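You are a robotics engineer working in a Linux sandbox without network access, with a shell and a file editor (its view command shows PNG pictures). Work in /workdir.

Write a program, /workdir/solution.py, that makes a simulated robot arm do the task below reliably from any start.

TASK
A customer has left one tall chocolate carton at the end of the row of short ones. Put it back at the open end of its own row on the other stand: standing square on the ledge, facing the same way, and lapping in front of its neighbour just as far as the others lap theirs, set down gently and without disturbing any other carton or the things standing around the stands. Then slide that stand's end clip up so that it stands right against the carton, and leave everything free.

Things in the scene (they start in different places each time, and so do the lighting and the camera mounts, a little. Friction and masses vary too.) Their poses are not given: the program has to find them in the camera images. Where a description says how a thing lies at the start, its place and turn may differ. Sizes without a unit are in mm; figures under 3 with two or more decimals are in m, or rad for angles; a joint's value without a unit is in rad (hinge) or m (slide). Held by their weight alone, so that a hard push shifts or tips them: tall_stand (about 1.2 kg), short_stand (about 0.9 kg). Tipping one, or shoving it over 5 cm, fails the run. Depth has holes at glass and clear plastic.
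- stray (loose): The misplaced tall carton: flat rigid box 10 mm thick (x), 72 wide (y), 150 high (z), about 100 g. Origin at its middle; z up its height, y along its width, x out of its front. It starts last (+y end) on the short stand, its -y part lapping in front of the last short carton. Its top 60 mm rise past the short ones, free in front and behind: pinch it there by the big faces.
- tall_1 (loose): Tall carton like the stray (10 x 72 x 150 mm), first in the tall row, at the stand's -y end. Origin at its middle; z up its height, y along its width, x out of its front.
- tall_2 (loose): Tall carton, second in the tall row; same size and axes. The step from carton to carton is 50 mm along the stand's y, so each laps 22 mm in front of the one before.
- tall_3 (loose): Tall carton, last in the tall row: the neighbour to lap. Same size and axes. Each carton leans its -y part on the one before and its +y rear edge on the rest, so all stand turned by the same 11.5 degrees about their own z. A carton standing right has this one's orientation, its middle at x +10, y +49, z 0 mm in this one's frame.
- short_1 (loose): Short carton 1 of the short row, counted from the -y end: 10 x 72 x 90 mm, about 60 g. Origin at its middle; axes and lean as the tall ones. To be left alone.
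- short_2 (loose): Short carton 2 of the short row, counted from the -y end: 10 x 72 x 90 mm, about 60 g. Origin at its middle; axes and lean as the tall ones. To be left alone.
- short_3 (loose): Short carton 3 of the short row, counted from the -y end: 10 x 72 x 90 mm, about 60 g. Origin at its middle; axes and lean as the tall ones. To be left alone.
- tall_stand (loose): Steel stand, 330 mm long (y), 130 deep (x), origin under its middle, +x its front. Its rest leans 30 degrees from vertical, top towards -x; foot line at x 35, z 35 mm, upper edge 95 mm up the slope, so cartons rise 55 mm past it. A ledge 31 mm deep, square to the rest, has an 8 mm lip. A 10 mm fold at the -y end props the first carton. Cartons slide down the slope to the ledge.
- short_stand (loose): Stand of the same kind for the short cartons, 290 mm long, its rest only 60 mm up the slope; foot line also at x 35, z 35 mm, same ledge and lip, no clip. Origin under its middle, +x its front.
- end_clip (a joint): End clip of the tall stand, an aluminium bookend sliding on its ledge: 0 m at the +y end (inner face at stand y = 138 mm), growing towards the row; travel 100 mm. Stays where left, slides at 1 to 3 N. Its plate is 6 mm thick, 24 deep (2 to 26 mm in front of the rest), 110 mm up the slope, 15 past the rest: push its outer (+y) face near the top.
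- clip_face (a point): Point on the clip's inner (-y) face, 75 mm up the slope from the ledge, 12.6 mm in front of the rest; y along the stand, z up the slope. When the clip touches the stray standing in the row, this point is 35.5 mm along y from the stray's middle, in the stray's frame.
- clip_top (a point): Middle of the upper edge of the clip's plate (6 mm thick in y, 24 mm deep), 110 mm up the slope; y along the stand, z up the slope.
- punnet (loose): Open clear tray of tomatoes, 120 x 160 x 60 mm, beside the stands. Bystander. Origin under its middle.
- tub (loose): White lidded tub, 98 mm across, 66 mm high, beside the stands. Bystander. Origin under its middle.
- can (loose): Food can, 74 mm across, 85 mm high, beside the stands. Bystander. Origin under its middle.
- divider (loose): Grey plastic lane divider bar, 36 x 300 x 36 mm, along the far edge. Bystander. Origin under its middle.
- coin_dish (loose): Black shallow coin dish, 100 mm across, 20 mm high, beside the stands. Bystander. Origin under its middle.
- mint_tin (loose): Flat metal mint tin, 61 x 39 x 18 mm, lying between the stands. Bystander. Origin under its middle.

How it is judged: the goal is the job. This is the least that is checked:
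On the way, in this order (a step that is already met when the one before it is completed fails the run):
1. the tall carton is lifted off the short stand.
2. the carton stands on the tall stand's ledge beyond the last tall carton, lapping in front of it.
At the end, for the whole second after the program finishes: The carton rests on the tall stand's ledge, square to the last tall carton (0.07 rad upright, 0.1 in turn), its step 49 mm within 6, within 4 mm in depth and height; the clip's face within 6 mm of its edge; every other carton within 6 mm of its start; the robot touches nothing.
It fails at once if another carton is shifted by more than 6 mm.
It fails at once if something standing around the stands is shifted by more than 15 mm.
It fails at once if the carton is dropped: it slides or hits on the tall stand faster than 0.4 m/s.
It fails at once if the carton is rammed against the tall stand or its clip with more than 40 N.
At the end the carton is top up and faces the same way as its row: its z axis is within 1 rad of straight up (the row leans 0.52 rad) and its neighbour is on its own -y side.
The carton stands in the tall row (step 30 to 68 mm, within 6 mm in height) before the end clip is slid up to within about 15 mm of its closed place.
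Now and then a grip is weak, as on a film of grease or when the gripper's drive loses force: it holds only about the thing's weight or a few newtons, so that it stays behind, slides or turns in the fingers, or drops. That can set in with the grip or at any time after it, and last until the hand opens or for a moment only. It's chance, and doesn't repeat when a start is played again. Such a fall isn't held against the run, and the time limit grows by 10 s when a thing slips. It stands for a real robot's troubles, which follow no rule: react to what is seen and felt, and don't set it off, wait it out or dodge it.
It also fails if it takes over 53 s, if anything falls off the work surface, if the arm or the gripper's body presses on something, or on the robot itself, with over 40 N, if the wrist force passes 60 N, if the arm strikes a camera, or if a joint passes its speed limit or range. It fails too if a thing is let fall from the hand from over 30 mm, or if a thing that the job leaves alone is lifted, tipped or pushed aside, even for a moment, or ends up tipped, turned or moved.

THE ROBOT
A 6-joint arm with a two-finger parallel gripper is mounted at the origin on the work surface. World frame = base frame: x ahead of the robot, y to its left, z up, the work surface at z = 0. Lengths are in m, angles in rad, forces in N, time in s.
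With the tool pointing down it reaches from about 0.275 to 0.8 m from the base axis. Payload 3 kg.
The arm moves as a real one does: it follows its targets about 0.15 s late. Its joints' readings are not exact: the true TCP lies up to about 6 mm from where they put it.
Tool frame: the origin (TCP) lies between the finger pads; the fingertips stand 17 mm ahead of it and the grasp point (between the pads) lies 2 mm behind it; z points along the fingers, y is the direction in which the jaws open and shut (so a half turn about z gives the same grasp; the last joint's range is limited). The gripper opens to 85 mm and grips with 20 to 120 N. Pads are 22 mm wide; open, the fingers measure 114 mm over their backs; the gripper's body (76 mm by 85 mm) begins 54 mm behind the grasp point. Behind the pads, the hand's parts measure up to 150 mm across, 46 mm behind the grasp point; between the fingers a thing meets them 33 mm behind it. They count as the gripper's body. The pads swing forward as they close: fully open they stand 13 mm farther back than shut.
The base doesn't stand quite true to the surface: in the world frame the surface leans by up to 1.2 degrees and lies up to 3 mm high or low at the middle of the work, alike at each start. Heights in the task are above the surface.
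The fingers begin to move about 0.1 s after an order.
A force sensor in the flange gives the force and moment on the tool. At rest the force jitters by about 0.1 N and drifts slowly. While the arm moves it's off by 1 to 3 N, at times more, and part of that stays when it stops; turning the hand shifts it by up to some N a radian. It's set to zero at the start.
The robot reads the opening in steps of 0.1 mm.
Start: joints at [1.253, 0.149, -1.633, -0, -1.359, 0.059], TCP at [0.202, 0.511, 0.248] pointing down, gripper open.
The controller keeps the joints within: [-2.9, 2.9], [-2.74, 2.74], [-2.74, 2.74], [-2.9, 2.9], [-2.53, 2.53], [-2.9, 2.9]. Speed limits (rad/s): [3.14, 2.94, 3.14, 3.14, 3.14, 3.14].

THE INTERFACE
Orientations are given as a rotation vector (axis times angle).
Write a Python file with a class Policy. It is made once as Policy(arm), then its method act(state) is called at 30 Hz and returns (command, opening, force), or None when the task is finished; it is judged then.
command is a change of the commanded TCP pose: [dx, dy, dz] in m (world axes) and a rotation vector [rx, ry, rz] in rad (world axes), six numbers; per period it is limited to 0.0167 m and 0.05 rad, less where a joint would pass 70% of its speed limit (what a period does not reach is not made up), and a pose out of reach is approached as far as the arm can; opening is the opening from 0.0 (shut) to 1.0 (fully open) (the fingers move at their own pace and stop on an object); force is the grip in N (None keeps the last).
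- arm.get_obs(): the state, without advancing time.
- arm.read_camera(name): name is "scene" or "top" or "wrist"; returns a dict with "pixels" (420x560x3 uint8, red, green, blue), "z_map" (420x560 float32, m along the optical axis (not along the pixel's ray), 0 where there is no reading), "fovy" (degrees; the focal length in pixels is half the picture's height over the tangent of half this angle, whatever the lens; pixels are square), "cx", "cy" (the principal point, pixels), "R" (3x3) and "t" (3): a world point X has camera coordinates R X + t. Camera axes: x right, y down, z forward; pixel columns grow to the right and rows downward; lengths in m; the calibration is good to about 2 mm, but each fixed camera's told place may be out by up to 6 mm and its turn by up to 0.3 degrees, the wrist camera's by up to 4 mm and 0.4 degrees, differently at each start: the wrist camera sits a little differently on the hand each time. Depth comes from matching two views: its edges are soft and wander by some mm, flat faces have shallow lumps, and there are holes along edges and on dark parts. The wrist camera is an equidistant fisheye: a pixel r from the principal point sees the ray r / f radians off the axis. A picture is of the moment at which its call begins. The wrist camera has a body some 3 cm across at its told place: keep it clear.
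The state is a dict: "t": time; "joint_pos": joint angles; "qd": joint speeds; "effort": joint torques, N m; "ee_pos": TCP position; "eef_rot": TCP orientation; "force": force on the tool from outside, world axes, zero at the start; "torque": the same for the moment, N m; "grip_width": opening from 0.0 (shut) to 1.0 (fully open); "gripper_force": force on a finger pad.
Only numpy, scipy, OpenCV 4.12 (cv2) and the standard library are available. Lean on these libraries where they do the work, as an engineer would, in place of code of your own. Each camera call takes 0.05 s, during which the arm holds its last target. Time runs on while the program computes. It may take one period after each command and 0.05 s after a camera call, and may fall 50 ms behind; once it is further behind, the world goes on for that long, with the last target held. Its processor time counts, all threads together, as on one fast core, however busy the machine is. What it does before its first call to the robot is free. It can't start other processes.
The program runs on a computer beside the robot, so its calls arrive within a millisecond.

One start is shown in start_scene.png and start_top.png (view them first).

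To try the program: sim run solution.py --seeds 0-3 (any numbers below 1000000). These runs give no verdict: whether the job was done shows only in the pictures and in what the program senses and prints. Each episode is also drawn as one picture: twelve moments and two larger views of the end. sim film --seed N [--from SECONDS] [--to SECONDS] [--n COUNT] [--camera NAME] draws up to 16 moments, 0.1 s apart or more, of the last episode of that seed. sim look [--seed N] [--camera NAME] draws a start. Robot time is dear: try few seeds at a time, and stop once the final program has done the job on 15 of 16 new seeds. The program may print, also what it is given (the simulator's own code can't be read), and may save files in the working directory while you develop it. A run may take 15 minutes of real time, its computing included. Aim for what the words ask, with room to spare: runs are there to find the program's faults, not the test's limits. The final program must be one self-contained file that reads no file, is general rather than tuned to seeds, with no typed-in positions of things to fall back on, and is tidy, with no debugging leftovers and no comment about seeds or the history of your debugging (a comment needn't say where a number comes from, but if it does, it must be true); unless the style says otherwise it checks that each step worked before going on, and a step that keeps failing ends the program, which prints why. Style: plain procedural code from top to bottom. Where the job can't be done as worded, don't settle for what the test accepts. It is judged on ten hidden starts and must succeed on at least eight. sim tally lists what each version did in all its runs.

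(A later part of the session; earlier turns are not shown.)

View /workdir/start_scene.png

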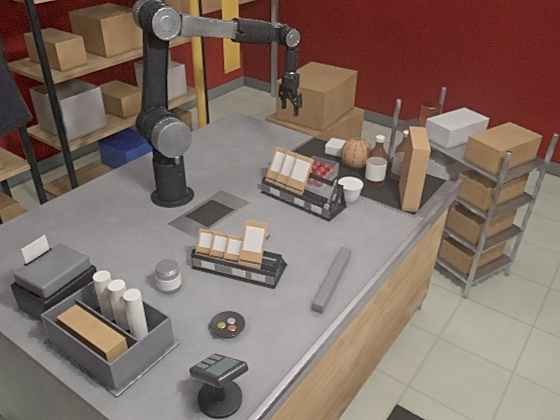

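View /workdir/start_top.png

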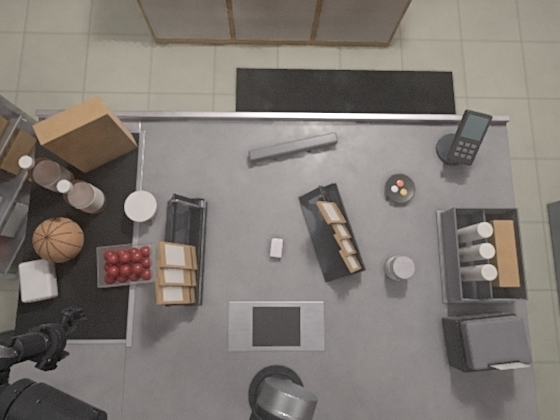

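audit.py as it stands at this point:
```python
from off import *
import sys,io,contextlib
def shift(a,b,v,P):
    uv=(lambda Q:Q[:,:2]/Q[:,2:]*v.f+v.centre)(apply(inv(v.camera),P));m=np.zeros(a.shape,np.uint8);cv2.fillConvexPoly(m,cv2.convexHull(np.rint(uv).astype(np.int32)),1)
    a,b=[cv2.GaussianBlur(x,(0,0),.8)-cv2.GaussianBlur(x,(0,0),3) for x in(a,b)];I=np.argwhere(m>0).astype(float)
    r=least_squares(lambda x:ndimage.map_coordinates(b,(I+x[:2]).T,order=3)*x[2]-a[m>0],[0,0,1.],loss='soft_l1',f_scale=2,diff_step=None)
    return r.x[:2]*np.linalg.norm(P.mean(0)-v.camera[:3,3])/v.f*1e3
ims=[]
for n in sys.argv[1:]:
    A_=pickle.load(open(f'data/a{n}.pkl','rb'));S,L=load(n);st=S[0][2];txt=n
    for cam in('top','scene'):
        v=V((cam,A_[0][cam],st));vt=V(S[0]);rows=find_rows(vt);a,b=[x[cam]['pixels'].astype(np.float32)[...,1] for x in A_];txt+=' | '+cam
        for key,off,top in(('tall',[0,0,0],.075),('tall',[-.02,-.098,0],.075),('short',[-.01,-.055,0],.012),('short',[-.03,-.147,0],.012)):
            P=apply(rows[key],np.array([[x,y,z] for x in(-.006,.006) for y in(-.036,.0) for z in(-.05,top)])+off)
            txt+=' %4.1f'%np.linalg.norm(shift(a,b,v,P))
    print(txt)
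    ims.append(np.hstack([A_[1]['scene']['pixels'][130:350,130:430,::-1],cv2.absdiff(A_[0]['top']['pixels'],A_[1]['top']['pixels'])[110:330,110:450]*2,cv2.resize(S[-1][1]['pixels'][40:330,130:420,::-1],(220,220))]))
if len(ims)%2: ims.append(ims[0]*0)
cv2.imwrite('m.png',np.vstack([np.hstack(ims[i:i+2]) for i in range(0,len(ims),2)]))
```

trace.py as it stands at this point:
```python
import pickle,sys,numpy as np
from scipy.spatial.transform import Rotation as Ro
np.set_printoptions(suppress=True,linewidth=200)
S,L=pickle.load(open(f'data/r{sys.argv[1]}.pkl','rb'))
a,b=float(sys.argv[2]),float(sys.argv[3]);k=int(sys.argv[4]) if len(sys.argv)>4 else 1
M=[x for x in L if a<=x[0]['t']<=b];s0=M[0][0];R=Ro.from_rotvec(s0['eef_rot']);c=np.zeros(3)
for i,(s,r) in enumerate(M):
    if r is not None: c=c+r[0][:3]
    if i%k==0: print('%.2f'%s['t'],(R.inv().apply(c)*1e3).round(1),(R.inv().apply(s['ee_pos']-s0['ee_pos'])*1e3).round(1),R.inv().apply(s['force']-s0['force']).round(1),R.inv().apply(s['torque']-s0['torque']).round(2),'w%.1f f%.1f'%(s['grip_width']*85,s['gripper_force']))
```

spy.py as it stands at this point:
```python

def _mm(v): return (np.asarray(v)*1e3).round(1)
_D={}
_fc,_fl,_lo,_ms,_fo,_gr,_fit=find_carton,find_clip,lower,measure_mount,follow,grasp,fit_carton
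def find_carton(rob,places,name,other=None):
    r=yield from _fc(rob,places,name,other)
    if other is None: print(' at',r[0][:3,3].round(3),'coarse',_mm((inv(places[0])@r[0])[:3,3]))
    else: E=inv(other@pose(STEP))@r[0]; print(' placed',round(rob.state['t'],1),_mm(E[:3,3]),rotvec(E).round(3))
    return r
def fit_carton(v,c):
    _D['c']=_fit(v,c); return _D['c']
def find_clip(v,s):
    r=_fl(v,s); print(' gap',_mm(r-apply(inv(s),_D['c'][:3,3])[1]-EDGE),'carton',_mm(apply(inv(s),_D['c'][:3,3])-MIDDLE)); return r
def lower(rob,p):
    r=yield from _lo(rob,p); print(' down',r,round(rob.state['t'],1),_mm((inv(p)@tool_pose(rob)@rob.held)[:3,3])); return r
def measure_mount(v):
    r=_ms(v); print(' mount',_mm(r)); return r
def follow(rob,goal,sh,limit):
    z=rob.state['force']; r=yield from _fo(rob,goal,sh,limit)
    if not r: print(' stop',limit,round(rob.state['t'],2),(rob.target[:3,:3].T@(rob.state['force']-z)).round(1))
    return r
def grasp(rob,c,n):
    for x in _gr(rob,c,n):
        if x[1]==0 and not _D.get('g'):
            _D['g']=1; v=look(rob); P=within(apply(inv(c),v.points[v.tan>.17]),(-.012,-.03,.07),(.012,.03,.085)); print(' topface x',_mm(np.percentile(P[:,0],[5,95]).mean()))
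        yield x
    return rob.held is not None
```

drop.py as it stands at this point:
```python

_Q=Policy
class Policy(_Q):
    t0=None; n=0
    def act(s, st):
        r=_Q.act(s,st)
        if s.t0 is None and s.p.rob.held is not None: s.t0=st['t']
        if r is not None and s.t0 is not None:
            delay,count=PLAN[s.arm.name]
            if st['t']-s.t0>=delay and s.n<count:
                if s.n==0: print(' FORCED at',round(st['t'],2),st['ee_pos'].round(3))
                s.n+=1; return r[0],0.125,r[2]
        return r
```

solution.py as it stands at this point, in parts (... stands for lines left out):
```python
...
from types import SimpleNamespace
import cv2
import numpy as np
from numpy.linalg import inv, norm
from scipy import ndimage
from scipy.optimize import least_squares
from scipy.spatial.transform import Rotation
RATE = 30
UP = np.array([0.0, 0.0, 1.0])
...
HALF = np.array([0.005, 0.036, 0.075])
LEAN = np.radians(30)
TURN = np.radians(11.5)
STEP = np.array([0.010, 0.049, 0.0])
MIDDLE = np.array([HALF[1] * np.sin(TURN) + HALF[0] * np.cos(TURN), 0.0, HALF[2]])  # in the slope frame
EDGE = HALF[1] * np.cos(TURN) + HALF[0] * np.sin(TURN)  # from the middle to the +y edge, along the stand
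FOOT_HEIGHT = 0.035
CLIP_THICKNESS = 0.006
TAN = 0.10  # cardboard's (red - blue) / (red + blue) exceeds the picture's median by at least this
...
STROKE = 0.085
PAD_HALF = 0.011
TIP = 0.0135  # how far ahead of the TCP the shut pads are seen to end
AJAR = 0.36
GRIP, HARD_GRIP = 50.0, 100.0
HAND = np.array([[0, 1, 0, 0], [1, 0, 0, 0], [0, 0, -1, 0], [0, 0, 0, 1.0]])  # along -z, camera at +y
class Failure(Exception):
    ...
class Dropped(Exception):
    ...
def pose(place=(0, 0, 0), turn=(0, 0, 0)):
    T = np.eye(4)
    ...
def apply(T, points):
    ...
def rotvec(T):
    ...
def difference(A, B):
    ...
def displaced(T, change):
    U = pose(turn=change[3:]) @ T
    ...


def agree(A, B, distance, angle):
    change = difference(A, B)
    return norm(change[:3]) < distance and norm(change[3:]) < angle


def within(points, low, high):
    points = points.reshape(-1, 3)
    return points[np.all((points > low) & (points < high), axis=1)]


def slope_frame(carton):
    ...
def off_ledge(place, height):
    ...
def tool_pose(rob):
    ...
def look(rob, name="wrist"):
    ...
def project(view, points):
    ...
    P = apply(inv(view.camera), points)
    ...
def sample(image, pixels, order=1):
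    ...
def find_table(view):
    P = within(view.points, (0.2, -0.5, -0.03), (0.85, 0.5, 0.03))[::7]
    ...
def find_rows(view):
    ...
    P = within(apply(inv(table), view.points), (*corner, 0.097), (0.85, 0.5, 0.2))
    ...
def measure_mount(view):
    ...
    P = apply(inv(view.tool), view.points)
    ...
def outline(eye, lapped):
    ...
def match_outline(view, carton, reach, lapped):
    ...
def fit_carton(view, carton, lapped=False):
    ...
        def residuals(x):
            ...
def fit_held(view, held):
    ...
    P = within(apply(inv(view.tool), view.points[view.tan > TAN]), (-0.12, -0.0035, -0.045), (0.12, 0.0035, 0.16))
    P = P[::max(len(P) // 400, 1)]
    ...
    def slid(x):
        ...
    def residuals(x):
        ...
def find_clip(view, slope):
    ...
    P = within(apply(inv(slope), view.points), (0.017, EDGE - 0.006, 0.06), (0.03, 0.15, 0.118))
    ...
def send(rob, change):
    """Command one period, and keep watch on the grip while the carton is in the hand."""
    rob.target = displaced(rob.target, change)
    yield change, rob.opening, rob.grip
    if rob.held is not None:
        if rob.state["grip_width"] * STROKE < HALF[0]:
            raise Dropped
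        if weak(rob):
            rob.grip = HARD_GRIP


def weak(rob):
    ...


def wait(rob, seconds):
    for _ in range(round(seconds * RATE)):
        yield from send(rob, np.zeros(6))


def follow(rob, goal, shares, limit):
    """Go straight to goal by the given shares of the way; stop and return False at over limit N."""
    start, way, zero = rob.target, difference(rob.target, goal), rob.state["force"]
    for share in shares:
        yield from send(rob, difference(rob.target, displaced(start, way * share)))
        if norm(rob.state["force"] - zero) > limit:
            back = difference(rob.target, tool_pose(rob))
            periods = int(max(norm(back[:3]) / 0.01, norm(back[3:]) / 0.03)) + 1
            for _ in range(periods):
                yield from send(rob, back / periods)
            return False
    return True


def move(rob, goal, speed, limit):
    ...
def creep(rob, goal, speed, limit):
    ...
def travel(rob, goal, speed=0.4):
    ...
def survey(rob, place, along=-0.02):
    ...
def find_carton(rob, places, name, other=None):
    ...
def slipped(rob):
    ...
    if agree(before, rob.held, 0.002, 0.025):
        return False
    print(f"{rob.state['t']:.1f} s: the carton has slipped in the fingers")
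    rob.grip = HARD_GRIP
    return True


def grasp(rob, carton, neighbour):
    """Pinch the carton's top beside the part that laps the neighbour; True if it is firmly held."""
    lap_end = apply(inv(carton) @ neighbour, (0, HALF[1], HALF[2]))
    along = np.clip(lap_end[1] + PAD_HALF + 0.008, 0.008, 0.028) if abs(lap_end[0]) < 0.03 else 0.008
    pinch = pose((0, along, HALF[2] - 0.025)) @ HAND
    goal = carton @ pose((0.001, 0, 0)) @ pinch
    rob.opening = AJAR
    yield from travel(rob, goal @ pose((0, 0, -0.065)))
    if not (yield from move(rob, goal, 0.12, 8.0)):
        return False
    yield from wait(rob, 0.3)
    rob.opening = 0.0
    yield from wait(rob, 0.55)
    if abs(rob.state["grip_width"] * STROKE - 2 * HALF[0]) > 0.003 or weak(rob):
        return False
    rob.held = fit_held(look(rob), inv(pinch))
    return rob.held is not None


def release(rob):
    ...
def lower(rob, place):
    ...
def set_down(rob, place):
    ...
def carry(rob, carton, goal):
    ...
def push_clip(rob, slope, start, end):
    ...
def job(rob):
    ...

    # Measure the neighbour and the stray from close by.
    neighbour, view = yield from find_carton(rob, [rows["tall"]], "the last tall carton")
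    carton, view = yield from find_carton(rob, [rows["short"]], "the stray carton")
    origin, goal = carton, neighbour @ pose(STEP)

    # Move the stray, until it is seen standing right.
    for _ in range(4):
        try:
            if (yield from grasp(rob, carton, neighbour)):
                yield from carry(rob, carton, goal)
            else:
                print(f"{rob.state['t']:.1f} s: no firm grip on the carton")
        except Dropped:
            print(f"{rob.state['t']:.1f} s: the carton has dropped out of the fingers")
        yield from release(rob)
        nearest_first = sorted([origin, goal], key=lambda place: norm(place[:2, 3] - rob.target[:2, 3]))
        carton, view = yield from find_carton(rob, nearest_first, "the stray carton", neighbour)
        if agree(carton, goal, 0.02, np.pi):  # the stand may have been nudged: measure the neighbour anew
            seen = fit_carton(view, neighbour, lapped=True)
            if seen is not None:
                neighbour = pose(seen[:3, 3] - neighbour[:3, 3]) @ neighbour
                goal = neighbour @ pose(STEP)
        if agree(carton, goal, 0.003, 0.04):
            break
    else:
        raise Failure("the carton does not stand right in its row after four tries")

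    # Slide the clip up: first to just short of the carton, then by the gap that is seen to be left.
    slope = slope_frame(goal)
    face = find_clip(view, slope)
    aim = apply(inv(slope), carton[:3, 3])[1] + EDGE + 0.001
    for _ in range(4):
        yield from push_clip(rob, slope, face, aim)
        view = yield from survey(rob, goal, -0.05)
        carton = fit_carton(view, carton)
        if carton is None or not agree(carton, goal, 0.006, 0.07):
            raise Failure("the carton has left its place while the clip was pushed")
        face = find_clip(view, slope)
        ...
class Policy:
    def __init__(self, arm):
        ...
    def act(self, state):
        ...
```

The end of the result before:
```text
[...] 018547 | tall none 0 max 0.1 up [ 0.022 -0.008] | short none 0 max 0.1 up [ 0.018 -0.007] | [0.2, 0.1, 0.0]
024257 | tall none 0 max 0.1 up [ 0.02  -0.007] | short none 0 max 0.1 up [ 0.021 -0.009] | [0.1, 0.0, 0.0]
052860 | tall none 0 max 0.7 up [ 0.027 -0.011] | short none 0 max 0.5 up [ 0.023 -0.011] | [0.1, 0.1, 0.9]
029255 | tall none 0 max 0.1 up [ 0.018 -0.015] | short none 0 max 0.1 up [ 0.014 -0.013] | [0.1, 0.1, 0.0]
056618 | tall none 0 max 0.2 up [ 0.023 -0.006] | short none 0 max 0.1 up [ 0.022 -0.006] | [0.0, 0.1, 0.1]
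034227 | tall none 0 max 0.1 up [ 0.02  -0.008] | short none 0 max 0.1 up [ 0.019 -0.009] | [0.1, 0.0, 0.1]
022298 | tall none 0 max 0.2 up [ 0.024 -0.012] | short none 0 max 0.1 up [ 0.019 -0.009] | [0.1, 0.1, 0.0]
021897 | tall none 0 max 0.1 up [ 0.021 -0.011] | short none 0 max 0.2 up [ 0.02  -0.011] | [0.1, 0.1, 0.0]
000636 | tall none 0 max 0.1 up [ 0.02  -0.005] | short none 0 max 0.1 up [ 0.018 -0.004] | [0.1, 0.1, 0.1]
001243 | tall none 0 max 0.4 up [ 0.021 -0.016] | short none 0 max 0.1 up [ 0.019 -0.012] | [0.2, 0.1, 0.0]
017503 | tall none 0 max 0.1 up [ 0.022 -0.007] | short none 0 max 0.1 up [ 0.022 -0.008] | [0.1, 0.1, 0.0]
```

```bash
cd /workdir; sed -i 's/def fit_carton(v,c):/def fit_carton(v,c,lapped=False):\n    if lapped: return _fit(v,c,True)/' spy.py; sed -i 's/delay,count=PLAN/delay,count,gap=PLAN/; s/r\[0\],0.125,r\[2\]/r[0],gap,r[2]/' drop.py
(cat solution.py spy.py hook.py; echo "PLAN={'021897':(1.3,9,.16),'017503':(3.9,12,.125),'022298':(3.6,9,.16)}"; cat drop.py) > devd.py; sim run devd.py --seeds 3,4,7 | grep -v -e drawn -e printed: | sed 's/(forces smoothed.*limit)//' | tee last.txt; python3 audit.py $(grep saved last.txt | awk '{print $2}')
```

View /workdir/m.png

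```text
seed 3: ran (33.59 s, 0.19 s of it while the program computed)
  peaks : {'wrist_N': 7.39, 'joint_speed': 0.41}
     mount [ 0.1 -0.1  2.3]
     at [ 0.381 -0.183  0.112] coarse [-5.1  8.7  2.3]
     at [0.428 0.186 0.112] coarse [-1.7  1.8  1.1]
     topface x -0.0
    8.5 s: no firm grip on the carton
     placed 10.4 [-293.9  114.4  175.4] [-0.081  0.018 -0.15 ]
     FORCED at 16.37 [ 0.434 -0.118  0.282]
    16.5 s: the carton has slipped in the fingers
    16.9 s: the carton has dropped out of the fingers
     placed 18.8 [  0.1 -12.4   8.3] [0.416 0.003 0.008]
    21.4 s: no firm grip on the carton
     placed 23.4 [  2.7 -12.4   7.6] [ 0.42  -0.028  0.104]
    25.9 s: no firm grip on the carton
     placed 28.0 [ 4.9 -7.6  7.1] [ 0.365 -0.055  0.133]
    28.0 s: stopped, the carton does not stand right in its row after four tries
    END t 28.0417
    saved 022298
seed 4: ran (38.93 s)
  peaks : {'wrist_N': 7.13, 'joint_speed': 0.43}
     mount [-0.   0.1 -2.7]
     at [0.473 0.236 0.112] coarse [4.4 6.4 1.6]
     at [ 0.5   -0.301  0.111] coarse [3.8 8.3 2.3]
     topface x 0.0
     FORCED at 9.12 [ 0.508 -0.268  0.185]
    9.6 s: the carton has dropped out of the fingers
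     placed 11.7 [ 457.1 -116.2 -255.7] [ 0.506 -0.095  0.082]
     stop 2.5 21.43 [ 0.1  0.7 -8.5]
     down True 21.4 [1.7 0.5 1.5]
     placed 23.4 [-0.   0.6  0.3] [-0.     0.    -0.007]
     gap 50.8 carton [-0.4  0.6 -0.2]
     gap 1.7 carton [-1.1 -0.3 -0. ]
     gap -0.1 carton [-1.2  0.   0.1]
    34.7 s: done, the carton stands in its row with the clip against it
    END t 34.7167
    saved 021897
seed 7: ran (35.45 s, 0.05 s of it while the program computed)
  peaks : {'wrist_N': 7.65, 'joint_speed': 0.4}
     mount [1.  1.2 1.7]
     at [ 0.527 -0.085  0.109] coarse [-0.6  6.2 -1. ]
     at [0.609 0.293 0.108] coarse [-0.8  4.5 -0.3]
     topface x 0.7
     FORCED at 12.23 [ 0.588 -0.028  0.233]
    13.1 s: the carton has slipped in the fingers
     stop 5.0 14.17 [-1.8  4.  -1.8]
     down False 14.2 [-0.3  2.2 10.9]
    14.2 s: the carton caught above the ledge
     stop 2.5 15.8 [ 0.1 -1.8 -5.6]
     down True 15.8 [1.7 0.6 2.8]
     placed 17.8 [-2.7  1.5  2.1] [0.007 0.003 0.006]
     gap 70.6 carton [-1.   1.8  0.3]
     gap 1.6 carton [-1.6  0.7  0.1]
     gap -0.3 carton [-1.7  1.4  0.1]
    30.1 s: done, the carton stands in its row with the clip against it
    END t 30.1333
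    saved 017503
3 run
022298 | top  3.8  0.8  0.4  0.4 | scene  4.1  0.6  0.4  0.3
021897 | top  0.5  0.6  0.4  0.3 | scene  0.4  0.4  2.2  0.2
017503 | top  2.8  1.3  0.2  0.0 | scene  1.6  0.6  0.1  0.1
```

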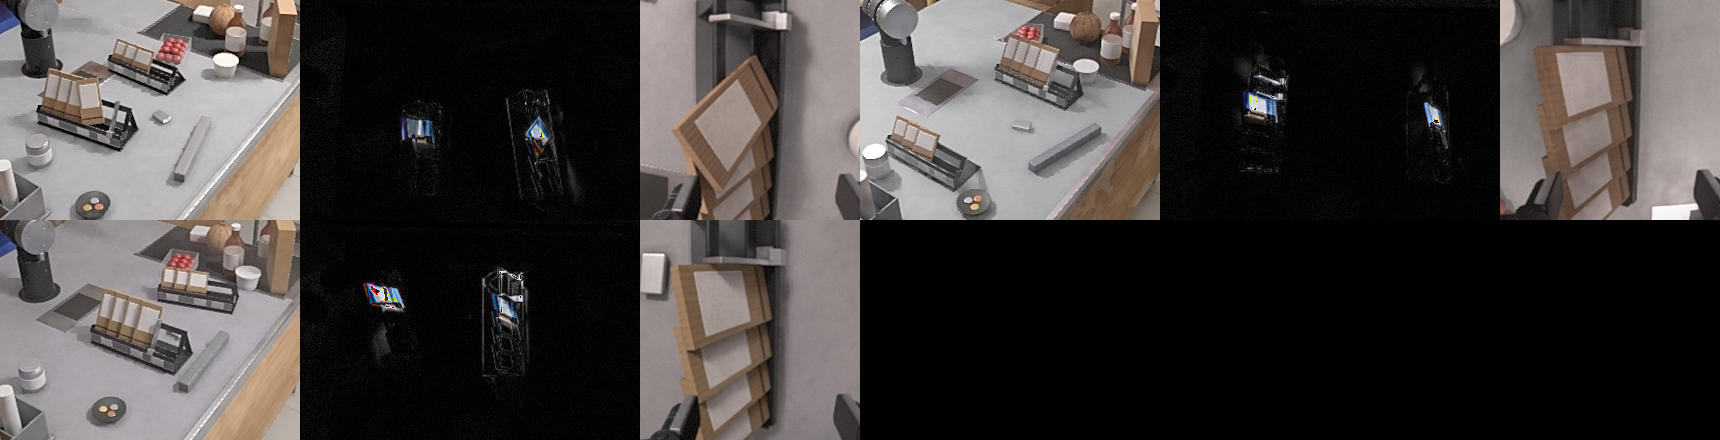

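```bash
cd /workdir; python3 - <<'E'
s=open('solution.py').read()
def rep(a,b):
    global s
    assert s.count(a)==1,a
    s=s.replace(a,b)
a=s.index('def grasp(');b=s.index('    yield from wait(rob, 0.3)\n    rob.opening = 0.0')
s=s[:a]+'''def grasp(rob, carton, place, neighbour):
    """Pinch the top of the carton, which may lie askew in its place; True if it is firmly held."""
    upright = carton @ pose(turn=(-rotvec(inv(place) @ carton)[0], 0, 0))
    corners = apply(inv(upright) @ carton, [HALF * (0, -1, 1), HALF * (0, 1, 1)])
    along = corners[:, 1].mean() + 0.008
    lap_end = apply(inv(upright) @ neighbour, HALF * (0, 1, 1))
    if abs(lap_end[0]) < 0.03:  # the rear finger must pass the neighbour's edge
        along = max(along, lap_end[1] + PAD_HALF + 0.005)
    pinch = upright @ pose((0, along, corners[:, 2].max() - 0.025)) @ HAND
    goal = pose(carton[:3, 0] * 0.001) @ pinch  # draw the carton off what it leans on
    rob.opening = AJAR
    yield from travel(rob, goal @ pose((0, 0, -0.065)))
    if not (yield from move(rob, goal, 0.12, 8.0)):
        return False
'''+s[b:]
rep('fit_held(look(rob), inv(pinch))','fit_held(look(rob), inv(pinch) @ carton)')
rep('''def within(''','''def nearest_first(places, T):
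    return sorted(places, key=lambda place: norm(place[:2, 3] - T[:2, 3]))


def within(''')
rep('''grasp(rob, carton, neighbour)):''','''grasp(rob, carton, nearest_first([origin, goal], carton)[0], neighbour)):''')
rep('''        nearest_first = sorted([origin, goal], key=lambda place: norm(place[:2, 3] - rob.target[:2, 3]))
        carton, view = yield from find_carton(rob, nearest_first, "the stray carton", neighbour)
''','''        places = nearest_first([origin, goal], rob.target)
        carton, view = yield from find_carton(rob, places, "the stray carton", neighbour)
''')
rep('''    for _ in range(4):
        try:''','''    for _ in range(5):
        try:''')
rep('in its row after four tries','in its row after five tries')
rep('agree(carton, goal, 0.02, np.pi)','agree(carton, goal, 0.05, np.pi)')
open('solution.py','w').write(s)
E
sed -i 's/def grasp(rob,c,n):/def grasp(rob,c,p,n):/; s/_gr(rob,c,n)/_gr(rob,c,p,n)/' spy.py
python3 trace.py 022298 8.1 8.6 | awk '{print $1,$(NF-1),$NF}' | tr '\n' ';'
(cat solution.py spy.py hook.py; echo "PLAN={'001243':(3.5,9,.16),'000636':(4.1,9,.16),'022298':(3.6,9,.16)}"; cat drop.py) > devd.py; sim run devd.py --seeds 2,3,6 | grep -v -e drawn -e printed: | sed 's/(forces smoothed.*limit)//' | tee last.txt; python3 audit.py $(grep saved last.txt | awk '{print $2}')
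```

View /workdir/m.png

```text
8.12 w27.1 f0.0;8.15 w22.2 f0.0;8.18 w17.3 f0.0;8.22 w12.4 f0.0;8.25 w9.2 f48.6;8.28 w9.2 f48.6;8.32 w9.2 f48.7;8.35 w9.2 f48.7;8.38 w9.2 f48.7;8.42 w9.2 f48.7;8.45 w9.2 f49.0;8.48 w9.2 f49.2;8.52 w9.7 f20.3;8.55 w9.8 f11.5;8.58 w9.8 f9.9;seed 2: ran (38.33 s, 0.05 s of it while the program computed)
  peaks : {'wrist_N': 9.04, 'joint_speed': 0.58}
     mount [ 3.8 -0.6  0.6]
     at [0.478 0.189 0.11 ] coarse [-0.1 -6.4 -3.1]
     at [ 0.572 -0.285  0.109] coarse [-0.9 -6.2 -1.9]
     topface x 0.4
     FORCED at 11.85 [0.545 0.243 0.302]
    12.1 s: the carton has dropped out of the fingers
     placed 14.1 [ -0.4 -16.    8.4] [0.35  0.001 0.009]
     stop 2.5 20.28 [-2.5  1.3 -8.2]
     down True 20.3 [1.4 0.3 2.4]
     placed 22.4 [0.2 0.3 0.4] [ 0.002 -0.003 -0.002]
     gap 54.2 carton [0.1 0.2 0.2]
     gap 2.0 carton [ 0.1 -0.1 -0.2]
     gap 0.0 carton [ 0.   0.2 -0.1]
    33.9 s: done, the carton stands in its row with the clip against it
    END t 33.9333
    saved 000636
seed 3: ran (35.63 s, 0.06 s of it while the program computed)
  peaks : {'wrist_N': 8.27, 'joint_speed': 0.42}
     mount [ 0.1 -0.1  2.3]
     at [ 0.381 -0.183  0.112] coarse [-5.1  8.7  2.3]
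     at [0.428 0.186 0.112] coarse [-1.7  1.8  1.1]
     topface x -0.0
     FORCED at 12.15 [ 0.434 -0.118  0.274]
    12.3 s: the carton has slipped in the fingers
    12.7 s: the carton has dropped out of the fingers
     placed 14.6 [  0.1 -12.2   8.3] [0.422 0.002 0.007]
     stop 2.5 21.08 [-1.6  1.5 -7.6]
     down True 21.1 [1.7 0.4 0.4]
     placed 23.3 [ 0.2 -0.   0.2] [-0.003  0.001 -0.001]
     gap 49.1 carton [ 0.  -0.5  0. ]
     gap 0.4 carton [-0.1 -0.2 -0.3]
    30.1 s: done, the carton stands in its row with the clip against it
    END t 30.0833
    saved 022298
seed 6: ran (42.75 s, 0.05 s of it while the program computed)
  peaks : {'wrist_N': 27.97, 'joint_speed': 0.39}
     mount [ 0.8 -1.1  3.2]
     at [0.515 0.138 0.11 ] coarse [1.8 2.3 3.2]
     at [ 0.646 -0.099  0.108] coarse [-0.5 -1.1  4. ]
     topface x 0.3
     FORCED at 10.75 [0.573 0.197 0.257]
    11.3 s: the carton has dropped out of the fingers
     placed 13.2 [10.9  6.3 -4.5] [-0.006 -0.072 -0.048]
     stop 2.5 19.72 [ 0.5  1.1 -4.5]
     down True 19.7 [1.3 0.3 0. ]
     placed 21.7 [-0.3  0.9 -1. ] [-0.006 -0.011 -0.011]
     gap 63.3 carton [-0.4  1.7 -0.1]
     gap 1.4 carton [-1.2  1.1 -0.1]
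     gap 0.8 carton [-1.2  0.8 -0.2]
     gap 0.0 carton [-1.2  0.6  0. ]
    38.1 s: done, the carton stands in its row with the clip against it
    END t 38.0833
    saved 001243
3 run
000636 | top  0.5  0.2  0.1  0.1 | scene  0.9  0.3  0.1  0.1
022298 | top  0.4  0.1  0.5  0.4 | scene  0.2  0.1  0.9  0.4
001243 | top  8.4  9.1  0.1  0.1 | scene  9.3  7.9  0.1  0.1
```

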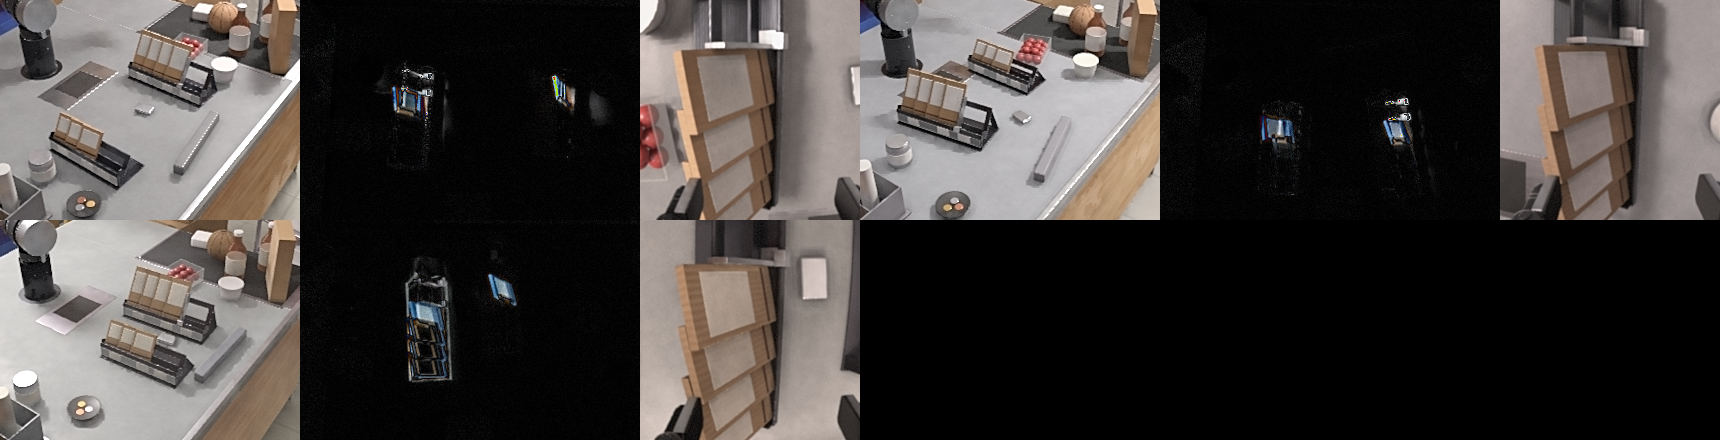

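```bash
cd /workdir; python3 trace.py 001243 10.5 11.9 1 | cut -c1-130
```

```text
10.52 [ 0.8 -3.7  6.9] [0. 0. 0.] [0. 0. 0.] [0. 0. 0.] w9.2 f48.6
10.55 [ 1.5 -7.3 13.7] [ 0.9 -3.4  6.2] [ 0.4 -0.5  0.4] [ 0.02  0.02 -0.01] w9.2 f48.6
10.58 [  2.3 -10.8  20.1] [ 1.5 -7.  12.9] [-0.5  0.1  1.1] [ 0.06 -0.01 -0.  ] w9.2 f48.6
10.62 [  2.9 -13.9  26. ] [  2.  -10.6  19.9] [-0.1  0.1  1.6] [ 0.06 -0.   -0.01] w9.2 f48.6
10.65 [  3.5 -16.7  31.2] [  2.5 -14.2  26.8] [-0.5  0.6  2.2] [ 0.05 -0.   -0.02] w9.2 f48.6
10.68 [  4.  -19.   35.5] [  3.1 -17.8  33.6] [-0.8 -0.7  3.1] [ 0.08 -0.03  0.01] w9.2 f48.6
10.72 [  4.4 -20.8  38.8] [  3.8 -21.3  40.2] [0.3 0.  2.9] [ 0.08  0.01 -0.01] w9.2 f48.6
10.75 [  4.6 -21.9  40.9] [  4.5 -24.7  46.5] [-1.   0.5  3.4] [ 0.09  0.   -0.01] w9.2 f48.6
10.78 [  4.7 -22.3  41.7] [  5.1 -27.8  52.4] [-0.2 -0.1  2.4] [ 0.07  0.01 -0.01] w9.2 f48.6
10.82 [  4.7 -22.4  42. ] [  5.6 -30.6  57.6] [ 0.5 -0.3  2.4] [ 0.09  0.03 -0.03] w9.2 f48.6
10.90 [  4.7 -22.5  43.1] [  6.5 -35.6  67.2] [-0.9  0.1  2.1] [ 0.07 -0.01 -0.  ] w13.3 f0.1
10.93 [  4.7 -22.7  44.7] [  6.6 -36.7  69.3] [-1.3  0.1  1.8] [-0.02 -0.04 -0.01] w13.6 f0.0
10.97 [  4.6 -23.   46.9] [  6.7 -37.4  70.5] [-0.5 -0.3  1.8] [ 0.03 -0.01 -0.01] w13.6 f0.1
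11.00 [  4.6 -23.4  49.5] [  6.9 -37.8  71.2] [-0.2  0.4  0.5] [-0.03 -0.02 -0.03] w13.6 f0.0
11.03 [  4.5 -23.7  52.6] [  7.  -38.2  71.8] [-1.   0.3  0. ] [-0.06 -0.03 -0.02] w13.6 f0.0
11.07 [  4.5 -24.2  56. ] [  7.2 -38.6  72.7] [-0.4  0.4  0.3] [-0.04 -0.01 -0.03] w13.6 f0.0
11.10 [  4.4 -24.7  59.7] [  7.3 -39.3  74. ] [-0.6  0.2  0.4] [-0.04 -0.01 -0.01] w13.6 f0.0
11.13 [  4.4 -25.2  63.5] [  7.3 -40.2  75.7] [-0.4  0.6  0.4] [-0.04 -0.   -0.02] w13.6 f0.0
11.17 [  4.3 -25.7  67.6] [  7.1 -41.3  77.9] [ 0.9  0.9 -0. ] [-0.07 -0.   -0.04] w13.6 f0.0
11.20 [  4.2 -26.2  71.6] [  6.9 -42.5  80.5] [1.1 0.4 0.1] [-0.03  0.01 -0.05] w13.6 f0.0
11.23 [  4.1 -26.7  75.7] [  6.7 -43.5  83.8] [-0.4 -0.  -0.1] [-0.04 -0.03 -0.02] w10.1 f0.0
11.27 [  4.1 -27.2  79.7] [  6.5 -44.4  87.5] [-0.4  0.2  0.7] [-0.01 -0.01 -0.03] w5.3 f0.0
11.30 [  4.1 -27.2  79.7] [  6.2 -45.1  91.6] [-1.4  0.1  0.8] [-0.03 -0.05  0.  ] w0.9 f0.0
11.33 [  4.1 -27.2  79.7] [  6.1 -45.6  95.8] [  0.6   0.3 -12.2] [-0.07  0.19 -0.03] w0.1 f7.8
11.37 [  4.1 -27.2  79.7] [  6.6 -45.9  98.8] [  2.1   4.4 -31.2] [-0.99  0.17 -0.05] w0.0 f16.5
11.40 [  4.1 -27.2  79.7] [  7.1 -45.5 101.2] [  1.8   4.8 -17.7] [-0.91  0.24 -0.06] w-0.0 f9.0
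11.43 [  4.1 -27.2  79.7] [  7.2 -45.2 103.2] [  0.9   7.2 -19.7] [-1.42 -0.05 -0.07] w3.5 f10.0
11.47 [  4.1 -27.2  79.7] [  7.  -44.9 104.8] [  1.2  11.4 -24.2] [-2.09  0.15 -0.09] w8.2 f11.7
11.50 [  4.1 -27.2  79.7] [  6.9 -44.  105.5] [  1.7  18.2 -24.8] [-3.34  0.16 -0.14] w13.1 f12.0
11.53 [  4.1 -27.2  79.7] [  7.  -43.5 106. ] [  1.    8.6 -16. ] [-1.53  0.03 -0.08] w18.0 f8.6
11.57 [  4.1 -27.2  79.7] [  6.9 -43.7 106.8] [-0.4 -0.4  1.9] [ 0.04 -0.   -0.03] w23.1 f0.0
11.60 [  4.1 -27.2  79.7] [  6.8 -44.1 107.8] [-0.3  0.3  0.9] [-0.05  0.01 -0.02] w28.1 f0.0
11.63 [  4.1 -27.2  79.7] [  6.6 -44.5 108.9] [-0.4  0.2  1.2] [-0.02 -0.01 -0.03] w30.3 f0.0
11.67 [  4.1 -27.2  79.7] [  6.3 -44.7 109.7] [0.1 0.8 0.8] [-0.03 -0.02 -0.04] w30.6 f0.0
11.70 [  4.1 -27.2  78.9] [  6.2 -44.8 110.1] [-0.3  0.1  0.4] [-0.05 -0.04 -0.02] w30.6 f0.0
11.73 [  4.1 -27.2  76.6] [  6.2 -44.7 110.3] [ 0.1 -0.4  0.3] [-0.05 -0.02 -0.02] w30.6 f0.0
11.77 [  4.1 -27.2  73. ] [  6.2 -44.6 110.5] [ 0.5 -0.1  0.3] [-0.04 -0.01 -0.03] w30.6 f0.0
11.80 [  4.1 -27.2  68.3] [  6.2 -44.5 110.5] [0.2 0.4 0.2] [-0.06 -0.02 -0.03] w30.6 f0.0
11.83 [  4.2 -27.3  62.9] [  6.2 -44.5 110.5] [-0.2  0.   0.5] [-0.03 -0.01 -0.03] w30.6 f0.0
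11.87 [  4.2 -27.3  56.8] [  6.2 -44.5 110.5] [ 0.1 -0.1  1.2] [-0.03 -0.01 -0.02] w30.6 f0.0
11.90 [  4.2 -27.3  50.5] [  6.  -44.1 110. ] [-1.  -1.   1.3] [ 0.02 -0.03 -0.  ] w30.6 f0.0
```

```bash
cd /workdir; python3 - <<'E'
s=open('solution.py').read()
def rep(a,b):
    global s
    assert s.count(a)==1,a
    s=s.replace(a,b)
rep('''        if rob.state["grip_width"] * STROKE < HALF[0]:
            raise''','''        if rob.state["gripper_force"] < 0.5 or rob.state["grip_width"] * STROKE < HALF[0]:
            raise''')
rep('''            back = difference(rob.target, tool_pose(rob))
            periods = int(max(norm(back[:3]) / 0.01, norm(back[3:]) / 0.03)) + 1
            for _ in range(periods):
                yield from send(rob, back / periods)
''','''            yield from halt(rob)
''')
rep('''def follow(''','''def halt(rob):
    """Take the target, which runs ahead of the arm, back to where the arm is."""
    back = difference(rob.target, tool_pose(rob))
    periods = int(max(norm(back[:3]) / 0.008, norm(back[3:]) / 0.02)) + 1
    for _ in range(periods):
        yield from send(rob, back / periods)


def follow(''')
rep('''out of the fingers")
''','''out of the fingers")
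            rob.held, rob.opening = None, AJAR
            yield from halt(rob)
''')
open('solution.py','w').write(s)
E
(cat solution.py spy.py hook.py; echo "PLAN={'001243':(3.5,9,.16),'021897':(4.5,3,.16)}"; cat drop.py) > devd.py; sim run devd.py --seeds 4,6 | grep -v -e drawn -e printed: | sed 's/(forces smoothed.*limit)//' | tee last.txt; python3 audit.py $(grep saved last.txt | awk '{print $2}'); sed -n '/^def send/,$p' solution.py
```

```text
seed 4: ran (42.72 s, 0.1 s of it while the program computed)
  peaks : {'wrist_N': 5.73, 'joint_speed': 0.58}
     mount [-0.   0.1 -2.7]
     at [0.473 0.236 0.112] coarse [4.4 6.4 1.6]
     at [ 0.5   -0.301  0.111] coarse [3.8 8.3 2.3]
     topface x 0.0
    7.8 s: no firm grip on the carton
     placed 9.7 [ 457.2  -91.9 -262.7] [ 0.019 -0.     0.032]
     FORCED at 16.53 [0.537 0.289 0.274]
    16.7 s: the carton has dropped out of the fingers
     placed 18.7 [ -0.1 -13.4   7.8] [ 0.338 -0.001 -0.011]
     stop 2.5 25.0 [-1.1  0.6 -5.8]
     down True 25.0 [1.1 0.2 1.8]
     placed 27.1 [-0.  -0.2  0.3] [ 0.    -0.002 -0.007]
     gap 51.6 carton [-0.1 -0.2 -0. ]
     gap 1.1 carton [-0.6 -0.5 -0. ]
     gap 0.2 carton [-0.6 -0.5  0.1]
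    38.5 s: done, the carton stands in its row with the clip against it
    END t 38.45
    saved 021897
seed 6: ran (37.8 s, 0.05 s of it while the program computed)
  peaks : {'wrist_N': 10.23, 'joint_speed': 0.5}
     mount [ 0.8 -1.1  3.2]
     at [0.515 0.138 0.11 ] coarse [1.8 2.3 3.2]
     at [ 0.646 -0.099  0.108] coarse [-0.5 -1.1  4. ]
     topface x 0.3
     FORCED at 10.75 [0.573 0.197 0.257]
    10.9 s: the carton has dropped out of the fingers
     placed 12.9 [  0.8 -10.1   7.8] [ 0.299 -0.006 -0.018]
     stop 2.5 19.17 [  0.4   0.7 -11.2]
     down True 19.2 [1.5 0.4 1.7]
     placed 21.2 [0.2 0.4 0.4] [-0.002  0.001 -0.002]
     gap 62.8 carton [-0.2  0.8  0.2]
     gap 1.5 carton [-0.9  0.4  0.2]
     gap 0.5 carton [-0.9  0.1  0.2]
    33.2 s: done, the carton stands in its row with the clip against it
    END t 33.2167
    saved 001243
2 run
021897 | top  0.6  0.5  0.0  0.1 | scene  0.6  0.4  0.0  0.0
001243 | top  0.8  0.7  0.1  0.2 | scene  0.7  0.7  0.0  0.0
def send(rob, change):
    """Command one period, and keep watch on the grip while the carton is in the hand."""
    rob.target = displaced(rob.target, change)
    yield change, rob.opening, rob.grip
    if rob.held is not None:
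        if rob.state["gripper_force"] < 0.5 or rob.state["grip_width"] * STROKE < HALF[0]:
            raise Dropped
        if weak(rob):
            rob.grip = HARD_GRIP


def weak(rob):
    return rob.state["gripper_force"] < 0.8 * GRIP


def wait(rob, seconds):
    for _ in range(round(seconds * RATE)):
        yield from send(rob, np.zeros(6))


def halt(rob):
    """Take the target, which runs ahead of the arm, back to where the arm is."""
    back = difference(rob.target, tool_pose(rob))
    periods = int(max(norm(back[:3]) / 0.008, norm(back[3:]) / 0.02)) + 1
    for _ in range(periods):
        yield from send(rob, back / periods)


def follow(rob, goal, shares, limit):
    """Go straight to goal by the given shares of the way; stop and return False at over limit N."""
    start, way, zero = rob.target, difference(rob.target, goal), rob.state["force"]
    for share in shares:
        yield from send(rob, difference(rob.target, displaced(start, way * share)))
        if norm(rob.state["force"] - zero) > limit:
            yield from halt(rob)
            return False
    return True


def move(rob, goal, speed, limit):
    """A guarded move with a smooth start and stop."""
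    way = difference(rob.target, goal)
    distance, angle = norm(way[:3]), norm(way[3:])
    periods = int(RATE * max(1.5 * distance / speed, 1.25 * angle, 2 * np.sqrt(distance), 0.2))
    t = np.arange(1, periods + 1) / periods
    return (yield from follow(rob, goal, t * t * (3 - 2 * t), limit))


def creep(rob, goal, speed, limit):
    """A guarded move at a steady, slow speed."""
    periods = int(RATE * norm(difference(rob.target, goal)[:3]) / speed) + 1
    return (yield from follow(rob, goal, np.arange(1, periods + 1) / periods, limit))


def travel(rob, goal, speed=0.4):
    """A move through free space."""
    if not (yield from move(rob, goal, speed, 20.0)):
        raise Failure("the hand met something on its way")


# ---------------------------------------------------------------- the steps of the job

def survey(rob, place, along=-0.02):
    """Look down on a carton's place from a little in front of it."""
    front = slope_frame(place)[:3, 0]
    level = pose(place[:3, 3], (0, 0, np.arctan2(front[1], front[0])))
    rob.opening = 1.0
    yield from travel(rob, level @ pose((0.03, along, 0.135)) @ HAND)
    yield from wait(rob, 0.33)
    return look(rob)


def find_carton(rob, places, name, other=None):
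    """Measure the tall carton at the first of the places that has one, other than the given one."""
    for place in places:
        view = yield from survey(rob, place)
        for along in (0.0, 0.015, -0.015, 0.03, 0.05):
            carton = fit_carton(view, place @ pose((0, along, 0)))
            if carton is not None and (other is None or not agree(carton, other, 0.015, np.pi)):
                return carton, view
    raise Failure(f"{name} is not standing on a stand")


def slipped(rob):
    """Measure the carton in the hand again and tell whether it has moved there."""
    before, rob.held = rob.held, fit_held(look(rob), rob.held)
    if rob.held is None:
        raise Dropped
    if agree(before, rob.held, 0.002, 0.025):
        return False
    print(f"{rob.state['t']:.1f} s: the carton has slipped in the fingers")
    rob.grip = HARD_GRIP
    return True


def grasp(rob, carton, place, neighbour):
    """Pinch the top of the carton, which may lie askew in its place; True if it is firmly held."""
    upright = carton @ pose(turn=(-rotvec(inv(place) @ carton)[0], 0, 0))
    corners = apply(inv(upright) @ carton, [HALF * (0, -1, 1), HALF * (0, 1, 1)])
    along = corners[:, 1].mean() + 0.008
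    lap_end = apply(inv(upright) @ neighbour, HALF * (0, 1, 1))
    if abs(lap_end[0]) < 0.03:  # the rear finger must pass the neighbour's edge
        along = max(along, lap_end[1] + PAD_HALF + 0.005)
    pinch = upright @ pose((0, along, corners[:, 2].max() - 0.025)) @ HAND
    goal = pose(carton[:3, 0] * 0.001) @ pinch  # draw the carton off what it leans on
    rob.opening = AJAR
    yield from travel(rob, goal @ pose((0, 0, -0.065)))
    if not (yield from move(rob, goal, 0.12, 8.0)):
        return False
    yield from wait(rob, 0.3)
    rob.opening = 0.0
    yield from wait(rob, 0.55)
    if abs(rob.state["grip_width"] * STROKE - 2 * HALF[0]) > 0.003 or weak(rob):
        return False
    rob.held = fit_held(look(rob), inv(pinch) @ carton)
    return rob.held is not None


def release(rob):
    rob.held, rob.opening = None, AJAR
    yield from wait(rob, 0.4)
    yield from travel(rob, rob.target @ pose((0, 0, -0.065)), 0.2)


def lower(rob, place):
    """Lower the carton until the ledge is felt; False if something stops it well above."""
    if (yield from move(rob, off_ledge(place, 0.0035) @ inv(rob.held), 0.04, 5.0)):
        yield from wait(rob, 0.1)
        yield from creep(rob, off_ledge(place, -0.004) @ inv(rob.held), 0.006, 2.5)
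    slipped(rob)
    return (inv(place) @ tool_pose(rob) @ rob.held)[2, 3] < 0.0035


def set_down(rob, place):
    """Bring the carton down from above its place, allowing for how it now sits in the hand."""
    yield from travel(rob, off_ledge(place, 0.08) @ inv(rob.held), 0.3)
    slipped(rob)
    for forward in (0.0, 0.002, -0.002):
        for _ in range(3):
            yield from move(rob, off_ledge(place @ pose((forward, 0, 0)), 0.02) @ inv(rob.held), 0.12, 8.0)
            yield from wait(rob, 0.2)
            if not slipped(rob):
                break
        if (yield from lower(rob, place @ pose((forward, 0, 0)))):
            return
        print(f"{rob.state['t']:.1f} s: the carton caught above the ledge")
    raise Failure("the carton cannot be lowered onto the ledge")


def carry(rob, carton, goal):
    """Take the held carton to the goal, or put it back if the grip fails before it leaves its stand."""
    yield from travel(rob, off_ledge(carton, 0.02) @ inv(rob.held), 0.04)
    yield from wait(rob, 0.2)
    if slipped(rob) or weak(rob):
        if not (yield from lower(rob, carton)):
            yield from set_down(rob, carton)
        return
    if not agree(carton, goal, 0.08, np.pi):
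        yield from travel(rob, pose(UP * 0.135) @ off_ledge(carton, 0.035) @ inv(rob.held))
        if slipped(rob) or weak(rob):
            yield from set_down(rob, carton)
            return
        yield from travel(rob, pose(UP * 0.095) @ off_ledge(goal, 0.08) @ inv(rob.held))
        slipped(rob)
    yield from set_down(rob, goal)


def push_clip(rob, slope, start, end):
    """Push the clip's inner face from y = start to y = end with the side of the shut fingertips."""
    reach = norm(apply(slope, (0, start, 0.1))[:2])
    lean_away = np.clip((0.79 - reach) / 0.3, 0.0, 0.14)  # from the cartons, as far as the arm's reach allows
    hand = pose(turn=(0, LEAN, 0)) @ pose(turn=(-lean_away, 0, 0)) @ HAND @ pose((PAD_HALF, 0, -TIP))
    behind, against, clear = (slope @ pose((0.015, y + CLIP_THICKNESS, 0.099)) @ hand
                              for y in (start + 0.012, end, end + 0.012))
    rob.opening = 0.0
    yield from travel(rob, pose(UP * 0.05) @ behind)
    if (yield from move(rob, behind, 0.12, 8.0)):
        yield from wait(rob, 0.1)
        yield from creep(rob, against, 0.02, 7.0)  # a faster push drags the stand along
        yield from wait(rob, 0.4)
        yield from travel(rob, rob.target @ inv(against) @ clear, 0.05)
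    yield from travel(rob, pose(UP * 0.07) @ rob.target)


def job(rob):
    # Find the rows, and check the wrist camera against the shut fingers.
    rob.target = tool_pose(rob)
    for _ in range(3):
        rows = find_rows(look(rob, "top"))
        if len(rows) == 2:
            break
    else:
        raise Failure("the top camera does not show both rows")
    rob.opening = 0.0
    yield from travel(rob, pose(UP * 0.07) @ rob.target)
    yield from wait(rob, 0.5)
    rob.mount = measure_mount(look(rob))

    # Measure the neighbour and the stray from close by.
    neighbour, view = yield from find_carton(rob, [rows["tall"]], "the last tall carton")
    carton, view = yield from find_carton(rob, [rows["short"]], "the stray carton")
    origin, goal = carton, neighbour @ pose(STEP)

    # Move the stray, until it is seen standing right.
    for _ in range(5):
        try:
            if (yield from grasp(rob, carton, nearest_first([origin, goal], carton)[0], neighbour)):
                yield from carry(rob, carton, goal)
            else:
                print(f"{rob.state['t']:.1f} s: no firm grip on the carton")
        except Dropped:
            print(f"{rob.state['t']:.1f} s: the carton has dropped out of the fingers")
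            rob.held, rob.opening = None, AJAR
            yield from halt(rob)
        yield from release(rob)
        places = nearest_first([origin, goal], rob.target)
        carton, view = yield from find_carton(rob, places, "the stray carton", neighbour)
        if agree(carton, goal, 0.05, np.pi):  # the stand may have been nudged: measure the neighbour anew
            seen = fit_carton(view, neighbour, lapped=True)
            if seen is not None:
                neighbour = pose(seen[:3, 3] - neighbour[:3, 3]) @ neighbour
                goal = neighbour @ pose(STEP)
        if agree(carton, goal, 0.003, 0.04):
            break
    else:
        raise Failure("the carton does not stand right in its row after five tries")

    # Slide the clip up: first to just short of the carton, then by the gap that is seen to be left.
    slope = slope_frame(goal)
    face = find_clip(view, slope)
    aim = apply(inv(slope), carton[:3, 3])[1] + EDGE + 0.001
    for _ in range(4):
        yield from push_clip(rob, slope, face, aim)
        view = yield from survey(rob, goal, -0.05)
        carton = fit_carton(view, carton)
        if carton is None or not agree(carton, goal, 0.006, 0.07):
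            raise Failure("the carton has left its place while the clip was pushed")
        face = find_clip(view, slope)
        gap = face - apply(inv(slope), carton[:3, 3])[1] - EDGE
        if gap < 0.0007:
            print(f"{rob.state['t']:.1f} s: done, the carton stands in its row with the clip against it")
            return
        if face - aim < 0.005:
            aim -= gap
    raise Failure(f"the clip is still {gap * 1000:.1f} mm from the carton after four pushes")


class Policy:
    def __init__(self, arm):
        self.rob = SimpleNamespace(arm=arm, state=None, target=None, opening=1.0, grip=GRIP,
                                   held=None, mount=np.zeros(3))
        self.steps = job(self.rob)

    def act(self, state):
        self.rob.state = state
        try:
            return next(self.steps, None)
        except Failure as reason:
            print(f"{state['t']:.1f} s: stopped, {reason}")
            return None
```

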